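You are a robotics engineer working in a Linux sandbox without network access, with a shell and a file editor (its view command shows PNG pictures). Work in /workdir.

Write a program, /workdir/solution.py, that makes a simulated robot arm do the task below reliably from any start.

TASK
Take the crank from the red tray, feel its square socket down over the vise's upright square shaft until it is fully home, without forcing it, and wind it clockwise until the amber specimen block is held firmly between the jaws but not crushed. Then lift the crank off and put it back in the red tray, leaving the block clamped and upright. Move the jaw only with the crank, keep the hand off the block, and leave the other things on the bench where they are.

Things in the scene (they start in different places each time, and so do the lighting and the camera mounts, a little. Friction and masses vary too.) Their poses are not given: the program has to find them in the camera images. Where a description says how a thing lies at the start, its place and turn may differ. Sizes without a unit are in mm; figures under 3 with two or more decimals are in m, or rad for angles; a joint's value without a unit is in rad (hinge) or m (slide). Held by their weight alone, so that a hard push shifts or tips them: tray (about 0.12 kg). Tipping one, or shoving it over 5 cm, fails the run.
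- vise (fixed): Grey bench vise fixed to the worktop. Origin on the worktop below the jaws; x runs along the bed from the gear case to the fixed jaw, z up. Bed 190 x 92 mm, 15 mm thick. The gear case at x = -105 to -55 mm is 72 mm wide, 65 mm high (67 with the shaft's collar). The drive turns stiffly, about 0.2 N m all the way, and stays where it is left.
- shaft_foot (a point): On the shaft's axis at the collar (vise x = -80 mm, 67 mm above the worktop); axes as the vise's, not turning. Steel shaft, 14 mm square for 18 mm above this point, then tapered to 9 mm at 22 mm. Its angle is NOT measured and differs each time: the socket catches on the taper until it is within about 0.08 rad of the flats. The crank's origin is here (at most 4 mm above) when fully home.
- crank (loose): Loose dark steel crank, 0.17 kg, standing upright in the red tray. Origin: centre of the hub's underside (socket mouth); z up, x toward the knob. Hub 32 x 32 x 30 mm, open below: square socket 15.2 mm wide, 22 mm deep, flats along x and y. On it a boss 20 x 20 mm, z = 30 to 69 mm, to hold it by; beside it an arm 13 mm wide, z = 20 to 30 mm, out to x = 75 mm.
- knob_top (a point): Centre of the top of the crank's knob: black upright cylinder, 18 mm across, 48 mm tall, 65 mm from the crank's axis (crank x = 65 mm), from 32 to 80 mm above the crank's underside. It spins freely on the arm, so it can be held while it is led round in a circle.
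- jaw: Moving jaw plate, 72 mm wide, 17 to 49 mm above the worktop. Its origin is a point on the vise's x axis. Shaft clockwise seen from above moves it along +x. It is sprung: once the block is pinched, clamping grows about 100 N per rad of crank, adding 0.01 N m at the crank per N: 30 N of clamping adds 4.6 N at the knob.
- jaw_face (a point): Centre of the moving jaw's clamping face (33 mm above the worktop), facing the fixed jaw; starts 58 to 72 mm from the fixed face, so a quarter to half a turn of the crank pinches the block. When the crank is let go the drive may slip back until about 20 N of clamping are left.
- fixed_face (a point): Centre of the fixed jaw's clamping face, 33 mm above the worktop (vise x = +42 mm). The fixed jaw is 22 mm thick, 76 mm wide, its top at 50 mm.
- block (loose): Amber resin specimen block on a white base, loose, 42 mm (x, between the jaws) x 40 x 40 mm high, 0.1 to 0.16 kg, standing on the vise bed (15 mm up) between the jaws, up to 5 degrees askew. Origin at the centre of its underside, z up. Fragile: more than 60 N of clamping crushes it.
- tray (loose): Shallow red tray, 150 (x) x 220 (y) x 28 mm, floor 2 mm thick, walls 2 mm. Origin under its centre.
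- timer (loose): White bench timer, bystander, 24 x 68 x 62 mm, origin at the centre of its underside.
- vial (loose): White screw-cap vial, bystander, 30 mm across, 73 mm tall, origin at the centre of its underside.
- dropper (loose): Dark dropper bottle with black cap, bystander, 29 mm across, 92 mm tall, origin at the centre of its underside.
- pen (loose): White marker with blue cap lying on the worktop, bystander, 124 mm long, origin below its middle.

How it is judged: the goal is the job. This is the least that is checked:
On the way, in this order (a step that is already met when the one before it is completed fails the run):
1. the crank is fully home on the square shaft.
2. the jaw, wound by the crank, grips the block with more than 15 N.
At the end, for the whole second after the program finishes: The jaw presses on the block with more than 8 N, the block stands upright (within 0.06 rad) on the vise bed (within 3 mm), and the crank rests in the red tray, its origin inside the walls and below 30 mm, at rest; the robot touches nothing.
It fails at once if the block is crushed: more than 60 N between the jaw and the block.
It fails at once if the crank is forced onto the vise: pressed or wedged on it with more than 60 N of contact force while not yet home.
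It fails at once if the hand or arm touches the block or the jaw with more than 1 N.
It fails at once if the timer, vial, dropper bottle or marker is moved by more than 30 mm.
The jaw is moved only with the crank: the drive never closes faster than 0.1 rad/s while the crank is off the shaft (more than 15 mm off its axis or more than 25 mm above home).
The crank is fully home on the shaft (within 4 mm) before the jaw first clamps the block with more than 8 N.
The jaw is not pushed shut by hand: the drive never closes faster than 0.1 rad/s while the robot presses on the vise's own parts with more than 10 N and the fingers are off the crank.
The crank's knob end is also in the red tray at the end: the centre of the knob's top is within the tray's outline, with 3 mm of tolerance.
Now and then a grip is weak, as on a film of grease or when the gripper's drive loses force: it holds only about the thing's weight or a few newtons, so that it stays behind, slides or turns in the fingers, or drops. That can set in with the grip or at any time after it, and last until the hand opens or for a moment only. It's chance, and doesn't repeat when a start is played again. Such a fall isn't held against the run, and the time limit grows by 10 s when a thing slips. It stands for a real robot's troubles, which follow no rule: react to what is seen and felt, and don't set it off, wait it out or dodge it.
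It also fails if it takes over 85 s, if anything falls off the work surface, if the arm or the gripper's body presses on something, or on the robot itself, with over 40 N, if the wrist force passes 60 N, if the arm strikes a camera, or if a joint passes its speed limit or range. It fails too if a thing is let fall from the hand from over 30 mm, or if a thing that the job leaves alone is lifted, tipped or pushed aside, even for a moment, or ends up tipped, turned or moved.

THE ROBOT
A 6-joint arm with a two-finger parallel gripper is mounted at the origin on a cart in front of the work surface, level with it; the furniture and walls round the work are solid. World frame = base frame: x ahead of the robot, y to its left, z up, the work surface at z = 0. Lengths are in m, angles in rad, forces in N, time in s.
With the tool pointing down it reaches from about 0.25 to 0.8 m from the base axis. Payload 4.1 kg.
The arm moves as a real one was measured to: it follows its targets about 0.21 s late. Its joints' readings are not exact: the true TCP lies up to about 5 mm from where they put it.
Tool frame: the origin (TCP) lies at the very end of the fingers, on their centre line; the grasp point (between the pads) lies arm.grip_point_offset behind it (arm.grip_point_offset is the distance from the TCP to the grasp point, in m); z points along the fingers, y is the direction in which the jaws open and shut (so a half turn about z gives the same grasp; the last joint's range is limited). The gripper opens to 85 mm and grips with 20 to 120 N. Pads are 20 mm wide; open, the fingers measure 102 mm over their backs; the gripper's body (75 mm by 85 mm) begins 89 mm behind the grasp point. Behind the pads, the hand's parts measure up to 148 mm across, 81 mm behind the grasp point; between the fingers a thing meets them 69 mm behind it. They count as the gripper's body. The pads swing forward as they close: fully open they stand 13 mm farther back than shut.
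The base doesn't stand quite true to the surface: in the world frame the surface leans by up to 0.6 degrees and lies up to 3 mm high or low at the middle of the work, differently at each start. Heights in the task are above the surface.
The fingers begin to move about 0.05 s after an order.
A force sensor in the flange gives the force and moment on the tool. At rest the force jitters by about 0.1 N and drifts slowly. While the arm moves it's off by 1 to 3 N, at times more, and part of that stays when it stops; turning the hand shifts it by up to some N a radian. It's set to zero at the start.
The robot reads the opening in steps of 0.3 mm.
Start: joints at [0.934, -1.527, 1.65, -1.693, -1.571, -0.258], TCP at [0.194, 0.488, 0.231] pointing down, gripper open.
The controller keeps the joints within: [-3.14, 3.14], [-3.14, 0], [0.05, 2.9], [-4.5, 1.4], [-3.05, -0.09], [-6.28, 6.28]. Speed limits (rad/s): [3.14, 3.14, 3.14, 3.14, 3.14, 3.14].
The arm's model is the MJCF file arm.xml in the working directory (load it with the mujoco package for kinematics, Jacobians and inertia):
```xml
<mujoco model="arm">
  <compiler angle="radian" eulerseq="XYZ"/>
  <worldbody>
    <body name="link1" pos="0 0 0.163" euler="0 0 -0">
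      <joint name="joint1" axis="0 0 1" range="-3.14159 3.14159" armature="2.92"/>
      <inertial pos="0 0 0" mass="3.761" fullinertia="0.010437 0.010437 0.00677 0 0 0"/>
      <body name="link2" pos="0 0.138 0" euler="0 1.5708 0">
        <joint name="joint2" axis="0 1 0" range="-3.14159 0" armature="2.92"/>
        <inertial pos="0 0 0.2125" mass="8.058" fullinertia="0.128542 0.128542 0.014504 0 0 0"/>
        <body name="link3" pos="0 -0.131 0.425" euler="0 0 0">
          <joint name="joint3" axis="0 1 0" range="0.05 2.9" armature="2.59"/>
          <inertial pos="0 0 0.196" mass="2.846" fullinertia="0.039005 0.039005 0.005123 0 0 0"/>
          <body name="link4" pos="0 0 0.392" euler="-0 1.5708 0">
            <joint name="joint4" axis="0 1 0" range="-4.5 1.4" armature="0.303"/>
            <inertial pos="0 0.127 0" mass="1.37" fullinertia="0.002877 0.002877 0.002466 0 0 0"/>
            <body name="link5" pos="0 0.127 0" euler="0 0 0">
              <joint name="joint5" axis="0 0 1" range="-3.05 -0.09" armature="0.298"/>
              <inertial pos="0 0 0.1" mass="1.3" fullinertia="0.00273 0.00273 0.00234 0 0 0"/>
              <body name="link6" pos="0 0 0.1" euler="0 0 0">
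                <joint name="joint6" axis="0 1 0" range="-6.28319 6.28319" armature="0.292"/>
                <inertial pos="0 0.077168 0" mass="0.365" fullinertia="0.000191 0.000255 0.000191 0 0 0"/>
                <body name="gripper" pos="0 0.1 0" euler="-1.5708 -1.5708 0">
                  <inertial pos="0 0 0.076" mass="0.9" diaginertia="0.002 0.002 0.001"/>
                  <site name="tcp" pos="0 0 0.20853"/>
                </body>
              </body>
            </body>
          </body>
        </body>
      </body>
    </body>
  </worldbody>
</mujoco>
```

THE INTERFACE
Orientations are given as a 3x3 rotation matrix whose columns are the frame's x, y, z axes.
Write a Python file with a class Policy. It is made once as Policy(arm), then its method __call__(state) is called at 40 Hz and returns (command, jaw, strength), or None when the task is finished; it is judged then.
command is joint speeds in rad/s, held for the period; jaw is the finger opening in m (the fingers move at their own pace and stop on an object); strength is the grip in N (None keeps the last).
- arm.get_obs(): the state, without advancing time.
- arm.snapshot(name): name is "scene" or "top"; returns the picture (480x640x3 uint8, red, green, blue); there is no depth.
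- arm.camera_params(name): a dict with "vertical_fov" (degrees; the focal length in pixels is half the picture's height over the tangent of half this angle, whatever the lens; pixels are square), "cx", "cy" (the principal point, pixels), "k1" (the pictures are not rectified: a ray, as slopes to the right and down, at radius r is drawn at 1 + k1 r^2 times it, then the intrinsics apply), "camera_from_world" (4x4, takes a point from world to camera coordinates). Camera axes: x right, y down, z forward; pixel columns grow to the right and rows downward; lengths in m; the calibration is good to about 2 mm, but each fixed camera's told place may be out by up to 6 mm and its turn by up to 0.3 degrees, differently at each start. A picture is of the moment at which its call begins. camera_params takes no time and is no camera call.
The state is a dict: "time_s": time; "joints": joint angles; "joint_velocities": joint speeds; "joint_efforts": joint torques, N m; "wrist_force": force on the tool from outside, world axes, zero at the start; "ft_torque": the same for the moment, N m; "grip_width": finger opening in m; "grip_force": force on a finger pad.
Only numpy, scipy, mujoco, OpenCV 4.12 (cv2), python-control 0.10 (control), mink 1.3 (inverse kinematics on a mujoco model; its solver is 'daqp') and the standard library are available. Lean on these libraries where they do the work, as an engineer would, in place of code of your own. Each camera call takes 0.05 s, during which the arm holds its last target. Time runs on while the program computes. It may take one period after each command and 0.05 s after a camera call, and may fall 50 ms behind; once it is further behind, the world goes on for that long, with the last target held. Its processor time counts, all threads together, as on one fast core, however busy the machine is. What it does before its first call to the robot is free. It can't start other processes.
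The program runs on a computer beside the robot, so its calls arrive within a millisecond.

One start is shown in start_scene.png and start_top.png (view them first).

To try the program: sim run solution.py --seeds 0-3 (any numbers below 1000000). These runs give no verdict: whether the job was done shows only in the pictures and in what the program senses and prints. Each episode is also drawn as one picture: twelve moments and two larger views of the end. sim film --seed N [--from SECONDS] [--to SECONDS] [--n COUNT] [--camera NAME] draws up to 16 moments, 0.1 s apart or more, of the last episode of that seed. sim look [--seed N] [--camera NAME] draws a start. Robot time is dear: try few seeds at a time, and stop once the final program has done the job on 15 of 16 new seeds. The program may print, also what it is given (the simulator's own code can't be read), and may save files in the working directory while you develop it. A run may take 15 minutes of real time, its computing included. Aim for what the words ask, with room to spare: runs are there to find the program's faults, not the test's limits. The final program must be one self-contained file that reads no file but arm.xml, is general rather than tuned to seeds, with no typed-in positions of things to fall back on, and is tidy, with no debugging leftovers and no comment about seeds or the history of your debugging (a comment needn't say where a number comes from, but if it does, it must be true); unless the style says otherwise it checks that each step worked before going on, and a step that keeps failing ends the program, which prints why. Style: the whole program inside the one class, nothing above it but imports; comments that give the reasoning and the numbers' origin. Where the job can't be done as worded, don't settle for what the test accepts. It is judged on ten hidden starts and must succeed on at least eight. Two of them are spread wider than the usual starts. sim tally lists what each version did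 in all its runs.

View /workdir/start_scene.png

View /workdir/start_top.png

```bash
cd /workdir; ls -la; sim --help; sim run --help; sim look --help; sim film --help; nproc; python -V
```

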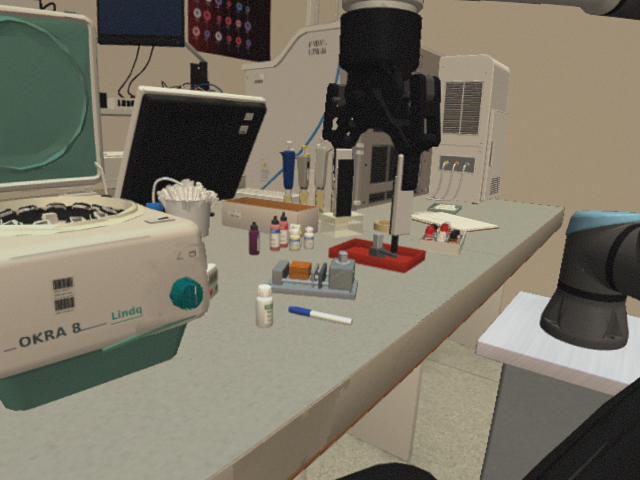

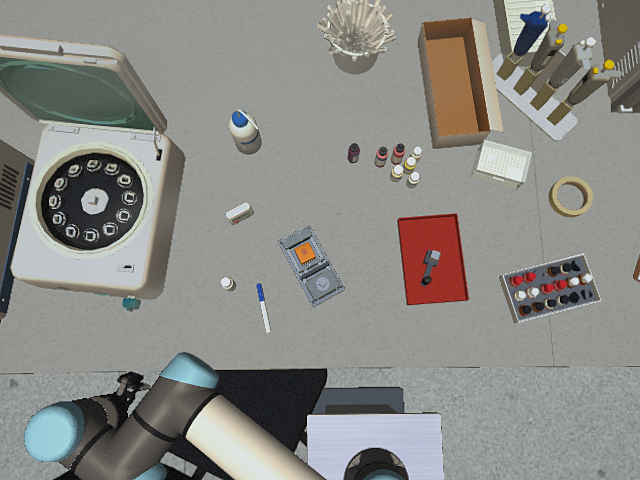

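```text
total 1016
drwxr-xr-x  3 agent agent   4096 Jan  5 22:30 .
drwxr-xr-x 23 root  root    4096 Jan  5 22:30 ..
-rw-r--r--  1 agent agent   1909 Jan  1  1970 arm.xml
drwxr-xr-x  2 agent agent   4096 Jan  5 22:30 pics
-rw-r--r--  1 agent agent 494468 Jan  1  1970 start_scene.png
-rw-r--r--  1 agent agent 526049 Jan  1  1970 start_top.png
usage: sim [-h] {run,look,film,tally} ...

positional arguments:
  {run,look,film,tally}

options:
  -h, --help            show this help message and exit
usage: sim run [-h] [--seeds SEEDS] [--film] program

positional arguments:
  program

options:
  -h, --help     show this help message and exit
  --seeds SEEDS
  --film
usage: sim look [-h] [--seed SEED] [--camera CAMERA]

options:
  -h, --help       show this help message and exit
  --seed SEED
  --camera CAMERA
usage: sim film [-h] [--seed SEED] [--from START] [--to STOP] [--n N]
                [--camera CAMERA]

options:
  -h, --help       show this help message and exit
  --seed SEED
  --from START
  --to STOP
  --n N
  --camera CAMERA
4
Python 3.13.15
```

```bash
cd /workdir; mkdir -p data; cat > cap.py <<'E'
import numpy as np, pickle, time, os
class Policy:
    def __init__(s, arm):
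        s.arm=arm
    def __call__(s, st):
        a=s.arm
        d={n:([a.snapshot(n) for _ in range(3)],a.camera_params(n)) for n in ('top','scene')}
        d['st']=st
        k=int(d['top'][1]['camera_from_world'][0][3]*1e7)%100000
        pickle.dump(d,open(f'data/cap_{k}.pkl','wb'))
        print(k,a.grip_point_offset,st,d['top'][1],d['scene'][1],[x for x in dir(a) if x[0]!='_'])
        return None
E
time sim run cap.py --seeds 0-7; ls data pics
```

```text
seed 0: ran (1.6 s)
  peaks (forces smoothed over 0.04 s; joint_speed as a share of its limit): {'wrist_N': 0.02, 'joint_speed': 0.0}
  printed:
    84977 0.0188 {'time_s': 0.0, 'joints': array([ 0.9339  , -1.527096,  1.649604, -1.6932  , -1.5708  , -0.258108]), 'joint_velocities': array([ 0.00092302, -0.00038948, -0.00162084, -0.00076331, -0.00133182,
            0.00016666]), 'joint_efforts': array([-8.64202480e-03, -2.49232904e+01, -2.29582337e+01, -2.52455018e+00,
           -7.09882038e-03,  5.37230737e-03]), 'wrist_force': array([0., 0., 0.]), 'ft_torque': array([-4.06850435e-05, -5.72451560e-04,  3.46281902e-04]), 'grip_force': 0.0, 'grip_width': 0.085428} {'vertical_fov': 46.86110077070537, 'cx': 327.600408512536, 'cy': 233.5815602291033, 'k1': 0.04296118822461076, 'camera_from_world': array([[-0.00425589, -0.99998095, -0.0044714 ,  0.12849775],
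           [-0.97723181,  0.00510753, -0.21211294,  0.59422172],
           [ 0.21213174,  0.00346687, -0.97723493,  1.26716765],
           [ 0.        ,  0.        ,  0.        ,  1.        ]])} {'vertical_fov': 57.141489378421184, 'cx': 307.67606464166494, 'cy': 249.09257451153195, 'k1': -0.10063653381252413, 'camera_from_world': array([[-0.79077345, -0.6114293 , -0.02883686,  0.50085237],
           [-0.13595631,  0.22137859, -0.96566423,  0.12766273],
           [ 0.59681927, -0.75970108, -0.25818798,  0.75442818],
           [ 0.        ,  0.        ,  0.        ,  1.        ]])} ['IKError', 'camera_params', 'get_obs', 'grip_point_offset', 'snapshot']
seed 1: ran (1.6 s)
  peaks (forces smoothed over 0.04 s; joint_speed as a share of its limit): {'wrist_N': 0.03, 'joint_speed': 0.0}
  printed:
    95273 0.0188 {'time_s': 0.0, 'joints': array([ 0.9339  , -1.527096,  1.649604, -1.6932  , -1.5708  , -0.258096]), 'joint_velocities': array([-5.08816912e-05,  2.36037748e-04, -1.67480489e-03,  4.96846174e-04,
            1.09724435e-03,  1.66081628e-03]), 'joint_efforts': array([-2.37141930e-01, -2.45423704e+01, -2.29917788e+01, -2.53904789e+00,
            2.79092119e-03,  1.24389007e-02]), 'wrist_force': array([0., 0., 0.]), 'ft_torque': array([0.00663504, 0.0044231 , 0.00250016]), 'grip_force': 0.0, 'grip_width': 0.085428} {'vertical_fov': 46.86110077070537, 'cx': 327.600408512536, 'cy': 233.5815602291033, 'k1': 0.04296118822461076, 'camera_from_world': array([[-0.01895032, -0.99981285,  0.00389287,  0.1195273 ],
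           [-0.98344948,  0.01793818, -0.18029239,  0.56088651],
           [ 0.18018881, -0.00724504, -0.98360536,  1.28002432],
           [ 0.        ,  0.        ,  0.        ,  1.        ]])} {'vertical_fov': 57.141489378421184, 'cx': 307.67606464166494, 'cy': 249.09257451153195, 'k1': -0.10063653381252413, 'camera_from_world': array([[-0.76853698, -0.63980269,  0.0018526 ,  0.54315736],
           [-0.17086582,  0.2024535 , -0.96427042,  0.14128259],
           [ 0.61656774, -0.74139402, -0.26491342,  0.74536346],
           [ 0.        ,  0.        ,  0.        ,  1.        ]])} ['IKError', 'camera_params', 'get_obs', 'grip_point_offset', 'snapshot']
seed 2: ran (1.6 s)
  peaks (forces smoothed over 0.04 s; joint_speed as a share of its limit): {'wrist_N': 0.03, 'joint_speed': 0.0}
  printed:
    86778 0.0188 {'time_s': 0.0, 'joints': array([ 0.9339  , -1.527096,  1.649604, -1.6932  , -1.5708  , -0.258096]), 'joint_velocities': array([-0.00053095, -0.00061604,  0.0009554 ,  0.00077529,  0.00117176,
           -0.0013857 ]), 'joint_efforts': array([ 4.83790235e-02, -2.50440948e+01, -2.29500773e+01, -2.52108769e+00,
           -4.51832539e-03, -9.60697560e-03]), 'wrist_force': array([0., 0., 0.]), 'ft_torque': array([-0.00010186,  0.00096393,  0.00072689]), 'grip_force': 0.0, 'grip_width': 0.085428} {'vertical_fov': 46.86110077070537, 'cx': 327.600408512536, 'cy': 233.5815602291033, 'k1': 0.04296118822461076, 'camera_from_world': array([[-0.02451295, -0.99958854, -0.01489497,  0.12867782],
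           [-0.97762335,  0.02708285, -0.20861235,  0.57546596],
           [ 0.20892991,  0.00944797, -0.97788498,  1.29199875],
           [ 0.        ,  0.        ,  0.        ,  1.        ]])} {'vertical_fov': 57.141489378421184, 'cx': 307.67606464166494, 'cy': 249.09257451153195, 'k1': -0.10063653381252413, 'camera_from_world': array([[-0.77653733, -0.63006204, -0.00340555,  0.50417356],
           [-0.16719338,  0.21126733, -0.96302258,  0.13845882],
           [ 0.60748345, -0.7472536 , -0.26939917,  0.75197377],
           [ 0.        ,  0.        ,  0.        ,  1.        ]])} ['IKError', 'camera_params', 'get_obs', 'grip_point_offset', 'snapshot']
seed 3: ran (1.6 s)
  peaks (forces smoothed over 0.04 s; joint_speed as a share of its limit): {'wrist_N': 0.02, 'joint_speed': 0.0}
  printed:
    10667 0.0188 {'time_s': 0.0, 'joints': array([ 0.9339  , -1.527096,  1.649604, -1.6932  , -1.5708  , -0.258096]), 'joint_velocities': array([-0.00099245,  0.00073597, -0.00014169,  0.0014665 , -0.00051384,
           -0.00069237]), 'joint_efforts': array([ 2.85899240e-01, -2.51272720e+01, -2.29460471e+01, -2.50346752e+00,
            1.70692654e-02, -1.80946913e-03]), 'wrist_force': array([0., 0., 0.]), 'ft_torque': array([-0.0052234 ,  0.00081813,  0.00398193]), 'grip_force': 0.0, 'grip_width': 0.085428} {'vertical_fov': 46.86110077070537, 'cx': 327.600408512536, 'cy': 233.5815602291033, 'k1': 0.04296118822461076, 'camera_from_world': array([[-0.0121999 , -0.99989147, -0.00825938,  0.12106679],
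           [-0.97871024,  0.01363312, -0.20479355,  0.57384543],
           [ 0.20488393,  0.00558508, -0.97877034,  1.28511195],
           [ 0.        ,  0.        ,  0.        ,  1.        ]])} {'vertical_fov': 57.141489378421184, 'cx': 307.67606464166494, 'cy': 249.09257451153195, 'k1': -0.10063653381252413, 'camera_from_world': array([[-0.76894239, -0.63918091,  0.01324255,  0.52028309],
           [-0.16932197,  0.18363511, -0.96830172,  0.15710421],
           [ 0.61648817, -0.7468105 , -0.24943218,  0.74940157],
           [ 0.        ,  0.        ,  0.        ,  1.        ]])} ['IKError', 'camera_params', 'get_obs', 'grip_point_offset', 'snapshot']
seed 4: ran (1.6 s)
  peaks (forces smoothed over 0.04 s; joint_speed as a share of its limit): {'wrist_N': 0.02, 'joint_speed': 0.0}
  printed:
    91209 0.0188 {'time_s': 0.0, 'joints': array([ 0.9339  , -1.527096,  1.649604, -1.6932  , -1.5708  , -0.258096]), 'joint_velocities': array([-0.00022709,  0.00039097, -0.00039773, -0.0006476 , -0.00097047,
            0.00045412]), 'joint_efforts': array([-1.68298429e-01, -2.45825255e+01, -2.30009616e+01, -2.53531496e+00,
           -1.81698425e-02, -7.30578656e-03]), 'wrist_force': array([0., 0., 0.]), 'ft_torque': array([ 0.00092659, -0.00173303,  0.00810974]), 'grip_force': 0.0, 'grip_width': 0.085428} {'vertical_fov': 46.86110077070537, 'cx': 327.600408512536, 'cy': 233.5815602291033, 'k1': 0.04296118822461076, 'camera_from_world': array([[-0.071105  , -0.99745561, -0.00513595,  0.14912097],
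           [-0.97525203,  0.07060102, -0.20952082,  0.59009198],
           [ 0.20935033, -0.00988914, -0.9777907 ,  1.2623276 ],
           [ 0.        ,  0.        ,  0.        ,  1.        ]])} {'vertical_fov': 57.141489378421184, 'cx': 307.67606464166494, 'cy': 249.09257451153195, 'k1': -0.10063653381252413, 'camera_from_world': array([[-0.77881965, -0.62708387,  0.01434458,  0.52583086],
           [-0.18505937,  0.20786698, -0.96049172,  0.15422596],
           [ 0.5993271 , -0.75070443, -0.27793864,  0.77092051],
           [ 0.        ,  0.        ,  0.        ,  1.        ]])} ['IKError', 'camera_params', 'get_obs', 'grip_point_offset', 'snapshot']
seed 5: ran (1.6 s)
  peaks (forces smoothed over 0.04 s; joint_speed as a share of its limit): {'wrist_N': 0.03, 'joint_speed': 0.0}
  printed:
    22881 0.0188 {'time_s': 0.0, 'joints': array([ 0.9339  , -1.527096,  1.649604, -1.6932  , -1.5708  , -0.258108]), 'joint_velocities': array([ 3.77385010e-04,  1.63703342e-03, -8.68333636e-04, -1.31791963e-03,
            6.00201219e-04, -7.10889040e-05]), 'joint_efforts': array([-1.26258118e-02, -2.50872999e+01, -2.29651793e+01, -2.50904551e+00,
           -2.42923761e-02,  6.19654662e-03]), 'wrist_force': array([0., 0., 0.]), 'ft_torque': array([-0.00780474, -0.00274501, -0.00066585]), 'grip_force': 0.0, 'grip_width': 0.085428} {'vertical_fov': 46.86110077070537, 'cx': 327.600408512536, 'cy': 233.5815602291033, 'k1': 0.04296118822461076, 'camera_from_world': array([[-0.0366662 , -0.99925225, -0.0122694 ,  0.1322881 ],
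           [-0.97470776,  0.03846867, -0.22014757,  0.58105289],
           [ 0.22045494,  0.0038871 , -0.97538941,  1.28689884],
           [ 0.        ,  0.        ,  0.        ,  1.        ]])} {'vertical_fov': 57.141489378421184, 'cx': 307.67606464166494, 'cy': 249.09257451153195, 'k1': -0.10063653381252413, 'camera_from_world': array([[-0.76745395, -0.64089954, -0.01619329,  0.54378468],
           [-0.13774166,  0.18950399, -0.9721705 ,  0.15384533],
           [ 0.62613231, -0.7438656 , -0.23371415,  0.75119268],
           [ 0.        ,  0.        ,  0.        ,  1.        ]])} ['IKError', 'camera_params', 'get_obs', 'grip_point_offset', 'snapshot']
seed 6: ran (1.6 s)
  peaks (forces smoothed over 0.04 s; joint_speed as a share of its limit): {'wrist_N': 0.03, 'joint_speed': 0.0}
  printed:
    15490 0.0188 {'time_s': 0.0, 'joints': array([ 0.9339  , -1.527096,  1.649604, -1.6932  , -1.5708  , -0.258096]), 'joint_velocities': array([-8.24079912e-04,  1.43917018e-03,  4.28694148e-05, -1.21337326e-03,
           -7.97710082e-04,  5.38071235e-04]), 'joint_efforts': array([-2.15362508e-01, -2.46684716e+01, -2.29896162e+01, -2.51920809e+00,
            1.35086513e-03,  5.99545007e-03]), 'wrist_force': array([0., 0., 0.]), 'ft_torque': array([ 0.00096534, -0.00522305,  0.00360149]), 'grip_force': 0.0, 'grip_width': 0.085428} {'vertical_fov': 46.86110077070537, 'cx': 327.600408512536, 'cy': 233.5815602291033, 'k1': 0.04296118822461076, 'camera_from_world': array([[ 0.05873496, -0.99826169,  0.00487938,  0.0715491 ],
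           [-0.97878569, -0.05854875, -0.19634312,  0.57654431],
           [ 0.1962875 ,  0.00675634, -0.98052311,  1.29964297],
           [ 0.        ,  0.        ,  0.        ,  1.        ]])} {'vertical_fov': 57.141489378421184, 'cx': 307.67606464166494, 'cy': 249.09257451153195, 'k1': -0.10063653381252413, 'camera_from_world': array([[-0.78238525, -0.62250117, -0.01912118,  0.54209715],
           [-0.14874081,  0.21658114, -0.96486724,  0.15374425],
           [ 0.60477227, -0.75205379, -0.26204121,  0.76682774],
           [ 0.        ,  0.        ,  0.        ,  1.        ]])} ['IKError', 'camera_params', 'get_obs', 'grip_point_offset', 'snapshot']
seed 7: ran (1.6 s)
  peaks (forces smoothed over 0.04 s; joint_speed as a share of its limit): {'wrist_N': 0.02, 'joint_speed': 0.0}
  printed:
    68514 0.0188 {'time_s': 0.0, 'joints': array([ 0.9339  , -1.527096,  1.649604, -1.6932  , -1.5708  , -0.258096]), 'joint_velocities': array([-4.26420737e-04,  2.29865027e-04,  7.60991007e-05,  3.28837823e-04,
            1.45764339e-03, -8.10049707e-04]), 'joint_efforts': array([ 1.28729142e-01, -2.51500352e+01, -2.29496141e+01, -2.48596997e+00,
           -1.20277231e-02, -1.86072279e-02]), 'wrist_force': array([0., 0., 0.]), 'ft_torque': array([ 0.00615498, -0.00214536, -0.00568291]), 'grip_force': 0.0, 'grip_width': 0.085428} {'vertical_fov': 46.86110077070537, 'cx': 327.600408512536, 'cy': 233.5815602291033, 'k1': 0.04296118822461076, 'camera_from_world': array([[-0.01437578, -0.99972968,  0.01827288,  0.09685147],
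           [-0.97983015,  0.01044213, -0.1995591 ,  0.56904944],
           [ 0.19931435, -0.02077313, -0.9797154 ,  1.26740076],
           [ 0.        ,  0.        ,  0.        ,  1.        ]])} {'vertical_fov': 57.141489378421184, 'cx': 307.67606464166494, 'cy': 249.09257451153195, 'k1': -0.10063653381252413, 'camera_from_world': array([[-0.76990031, -0.63781543, -0.02109483,  0.51373644],
           [-0.12908881,  0.18802363, -0.97364429,  0.151974  ],
           [ 0.62497167, -0.74688593, -0.22709428,  0.74686371],
           [ 0.        ,  0.        ,  0.        ,  1.        ]])} ['IKError', 'camera_params', 'get_obs', 'grip_point_offset', 'snapshot']
8 run
data:
cap_10667.pkl
cap_15490.pkl
cap_22881.pkl
cap_68514.pkl
cap_84977.pkl
cap_86778.pkl
cap_91209.pkl
cap_95273.pkl

pics:

real	0m12.494s
user	0m0.028s
sys	0m0.005s
```

```bash
cd /workdir; i=0; for k in 84977 95273 86778 10667 91209 22881 15490 68514; do mv data/cap_$k.pkl data/s$i.pkl; i=$((i+1)); done
cat > v.py <<'E'
import pickle,cv2,numpy as np
T=[];S=[]
for i in range(8):
    d=pickle.load(open(f'data/s{i}.pkl','rb'))
    T.append(d['top'][0][0]);S.append(d['scene'][0][0])
    print(np.std(d['top'][0][0].astype(float)-d['top'][0][1])/1.41, np.linalg.inv(d['top'][1]['camera_from_world'])[:3,3],np.linalg.inv(d['scene'][1]['camera_from_world'])[:3,3])
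g=lambda L:np.vstack([np.hstack(L[i:i+3]) for i in (0,3,6)])[...,::-1]
cv2.imwrite('t.png',g(T+[T[0]*0]));cv2.imwrite('s.png',g(S+[S[0]*0]))
E
python v.py
```

View /workdir/t.png

View /workdir/s.png

```text
2.214924646065818 [0.31243276 0.12106719 1.36493717] [-0.03683997  0.85111392  0.33250663]
2.319927442289844 [0.32322256 0.11871747 1.35969704] [-0.01799018  0.8715184   0.33268515]
2.250351318450189 [0.29580604 0.10083285 1.38539213] [-0.04215263  0.85032391  0.33763707]
2.2374967247483886 [0.29980662 0.1060529  1.37634925] [-0.03532828  0.86336613  0.33215927]
2.3508205451988653 [0.32182296 0.11956378 1.35869462] [-0.02396519  0.87641501  0.35485853]
2.329679363514498 [0.28750405 0.10483454 1.38476799] [-0.0318254   0.87814344  0.33393392]
2.261661395926064 [0.30500722 0.09639984 1.38718136] [-0.0167593   0.88085372  0.3596488 ]
2.330902581244735 [0.30635296 0.11721109 1.35348128] [-0.05162467  0.85691632  0.32841427]
```

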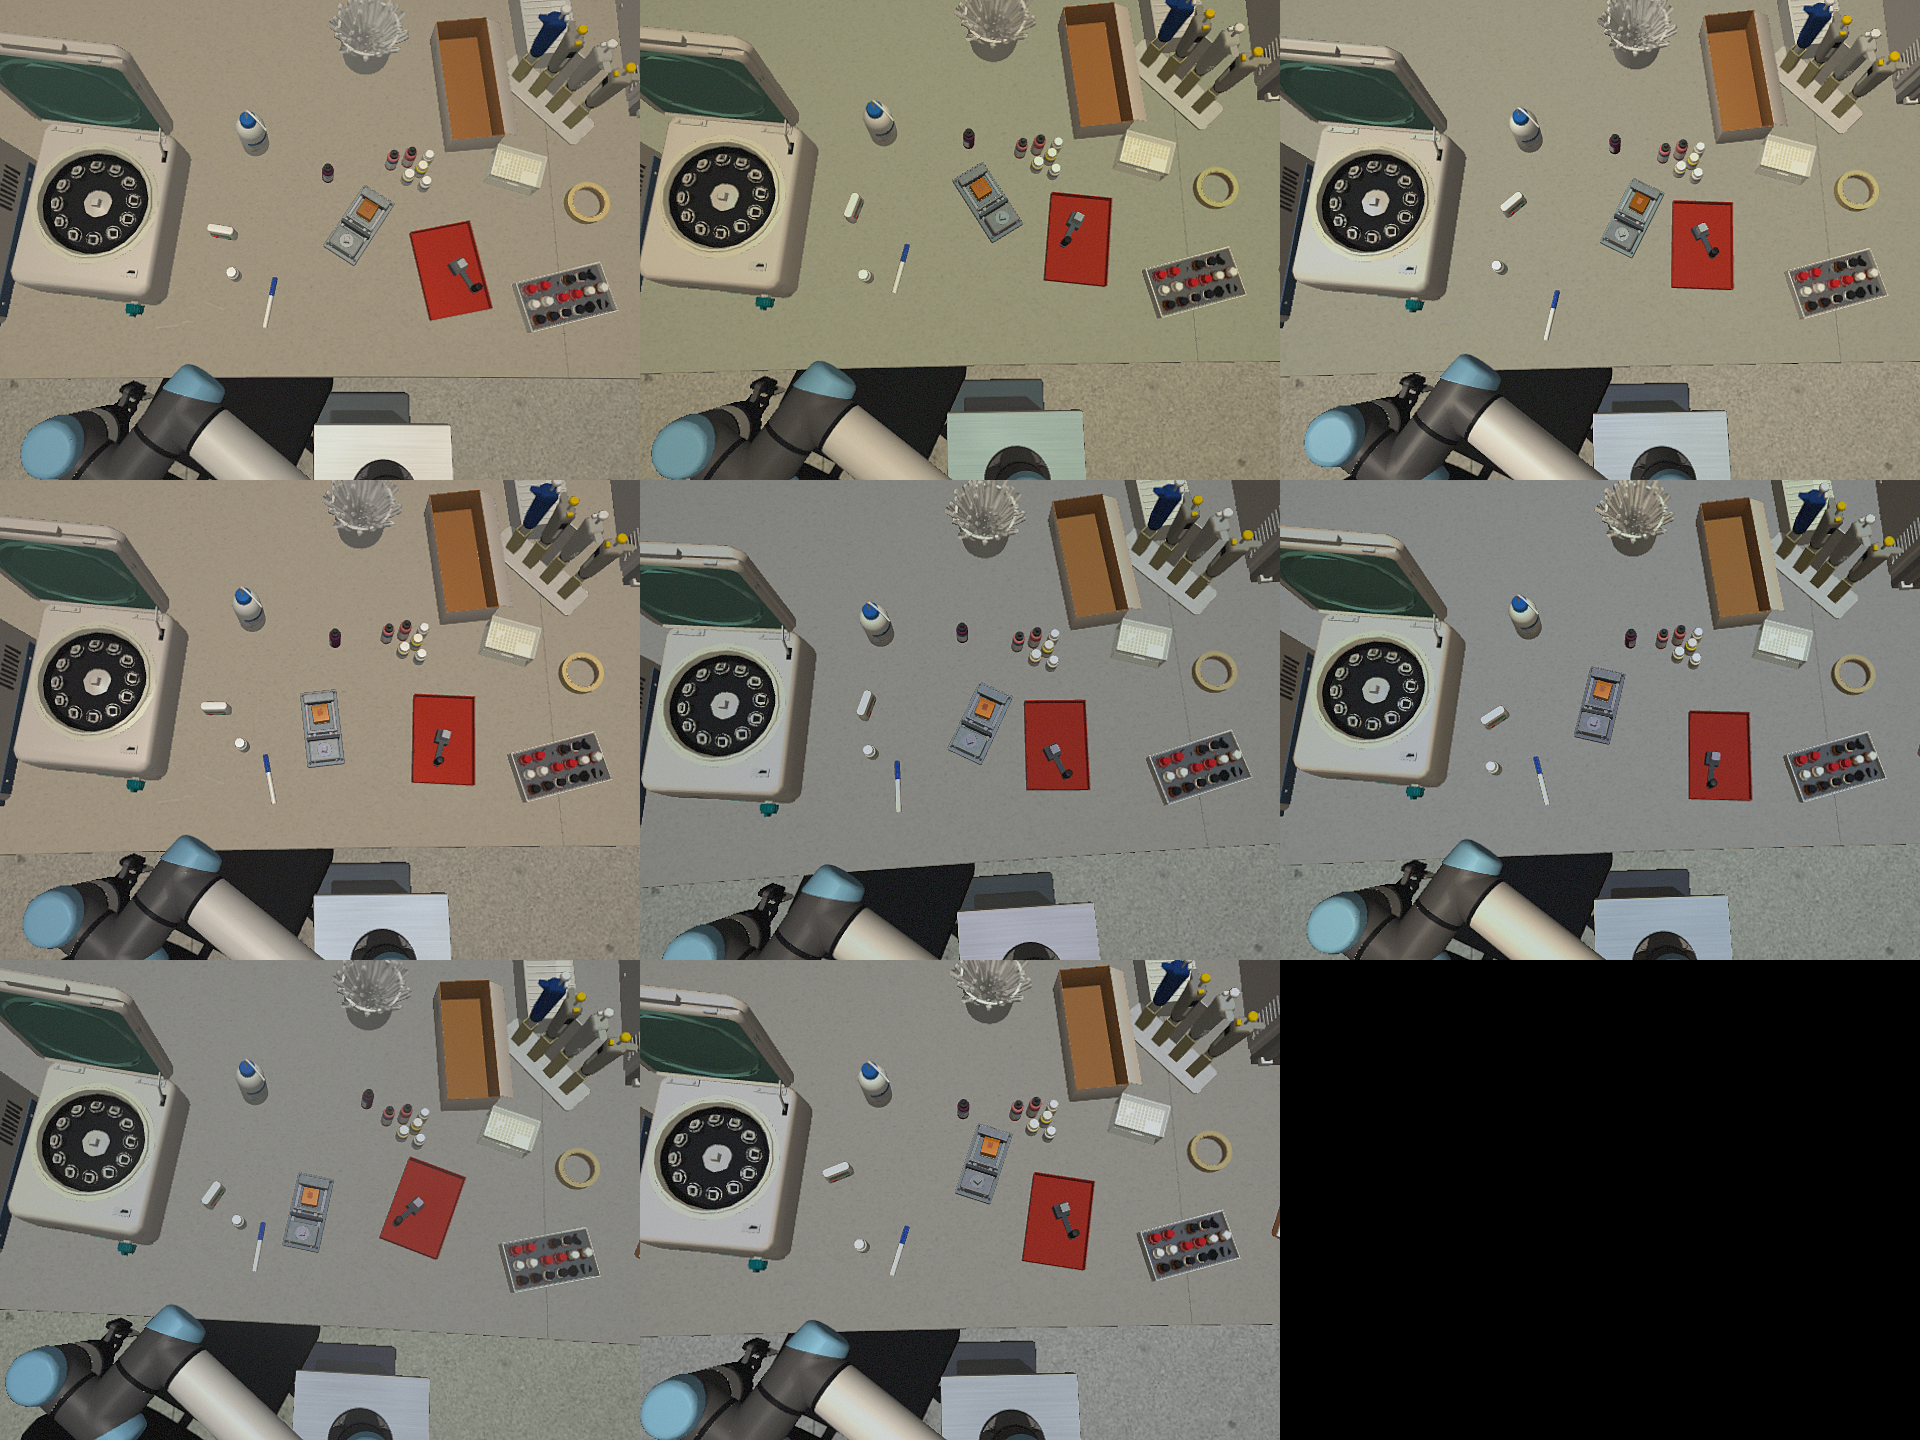

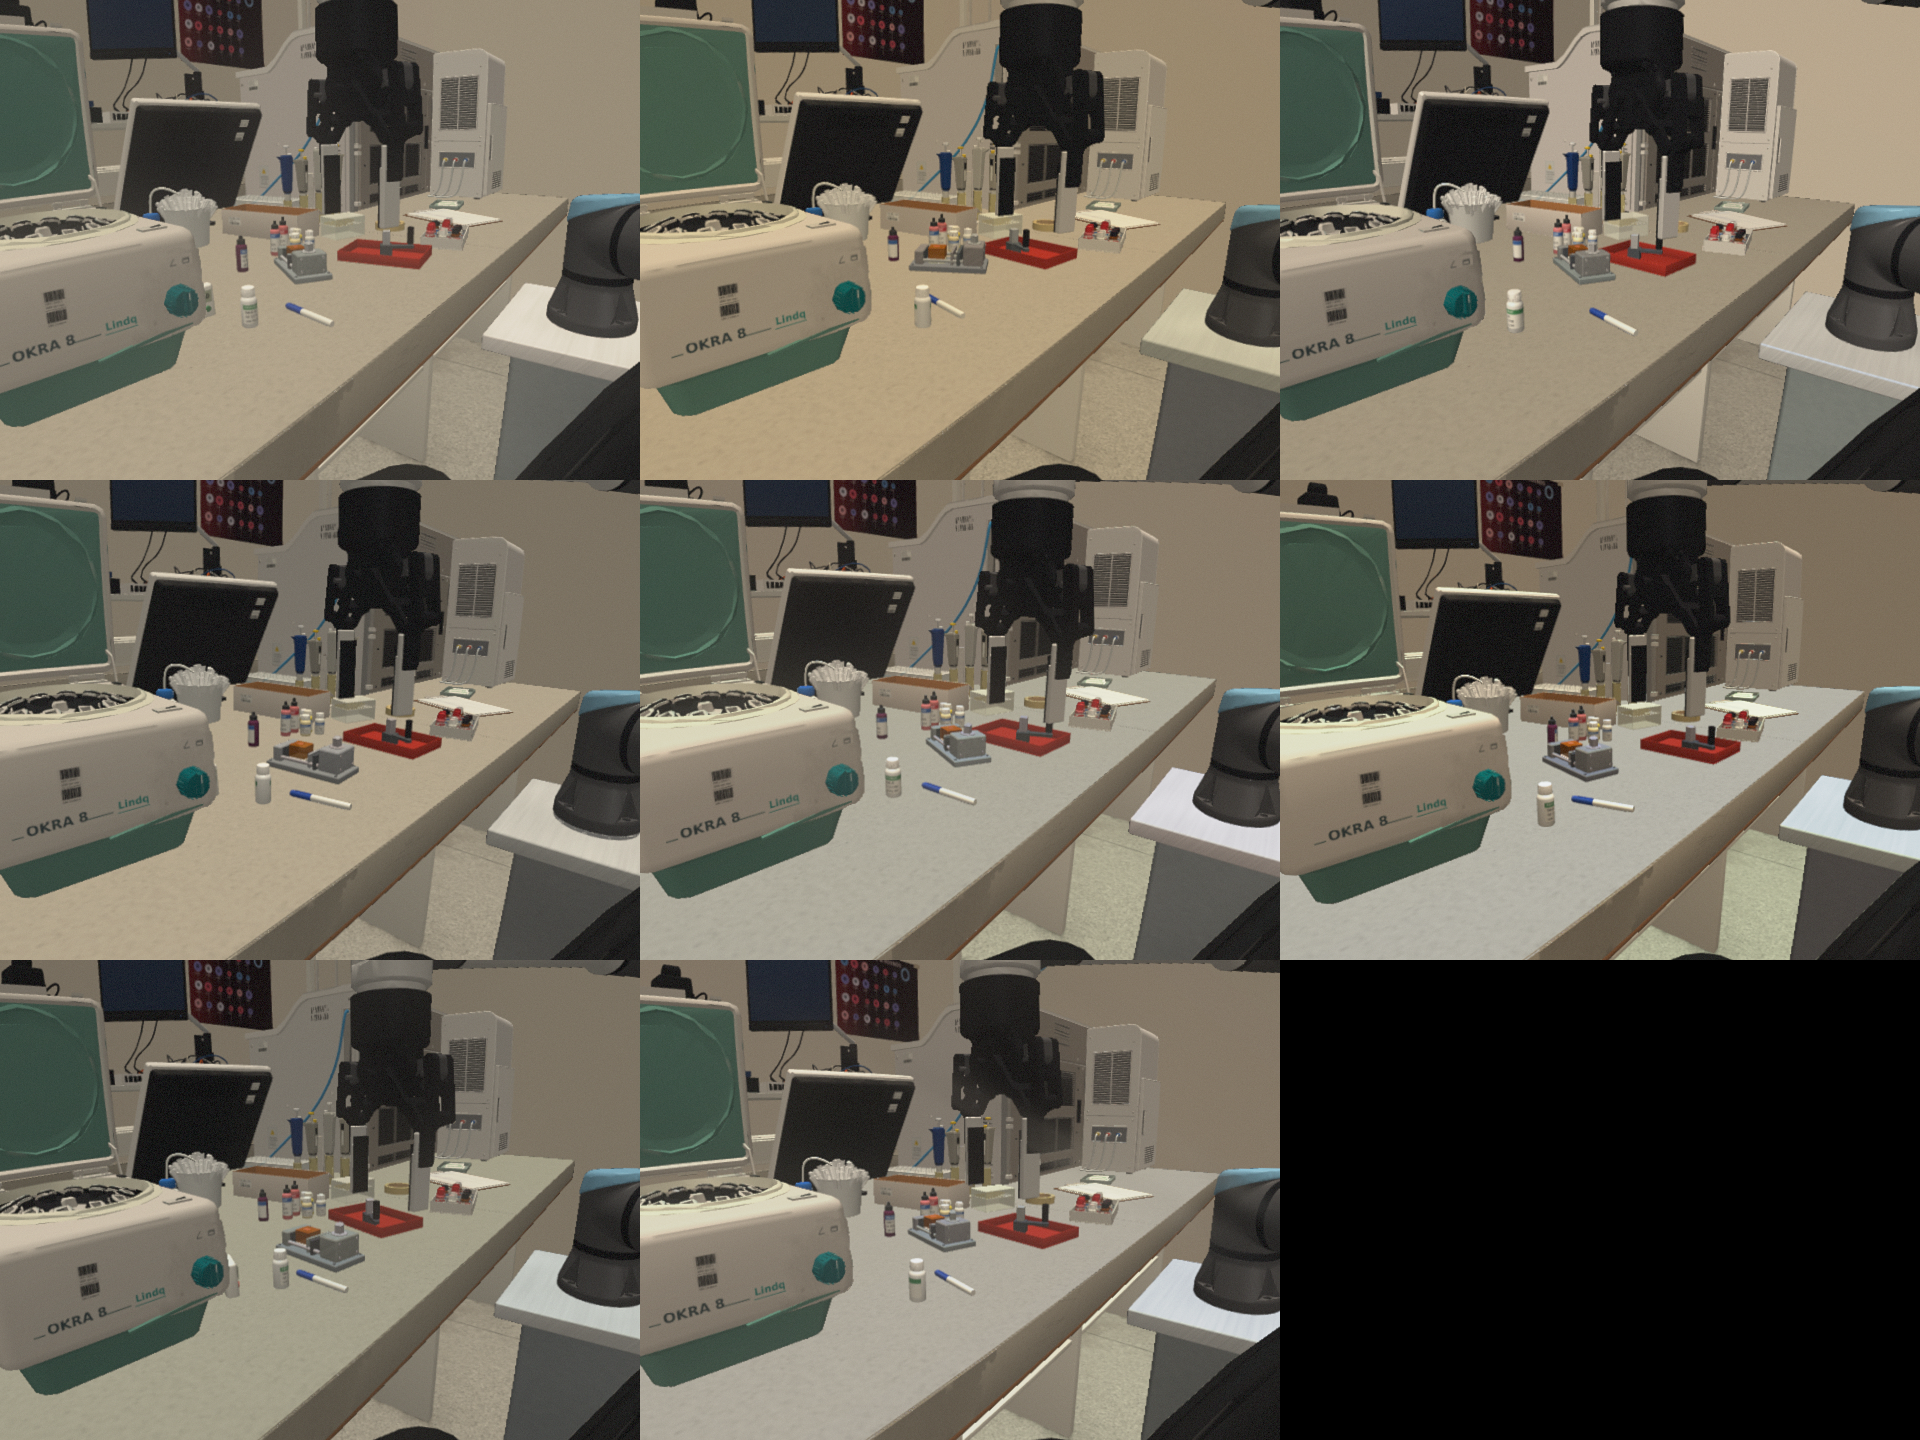

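```bash
cd /workdir; cat > v.py <<'E'
import pickle,cv2,numpy as np
T=[];S=[]
for i in (0,1,3,6):
    d=pickle.load(open(f'data/s{i}.pkl','rb'))
    a=np.mean(d['top'][0],0).astype(np.uint8);b=np.mean(d['scene'][0],0).astype(np.uint8)
    T.append(cv2.resize(a[160:320,275:505],None,fx=4.2,fy=4.2,interpolation=cv2.INTER_CUBIC));S.append(cv2.resize(b[215:315,260:440],None,fx=5.4,fy=5.4,interpolation=cv2.INTER_CUBIC))
g=lambda L:np.vstack([np.hstack(L[i:i+2]) for i in (0,2)])[...,::-1]
cv2.imwrite('t.png',g(T));cv2.imwrite('s.png',g(S))
E
python v.py
```

View /workdir/t.png

View /workdir/s.png

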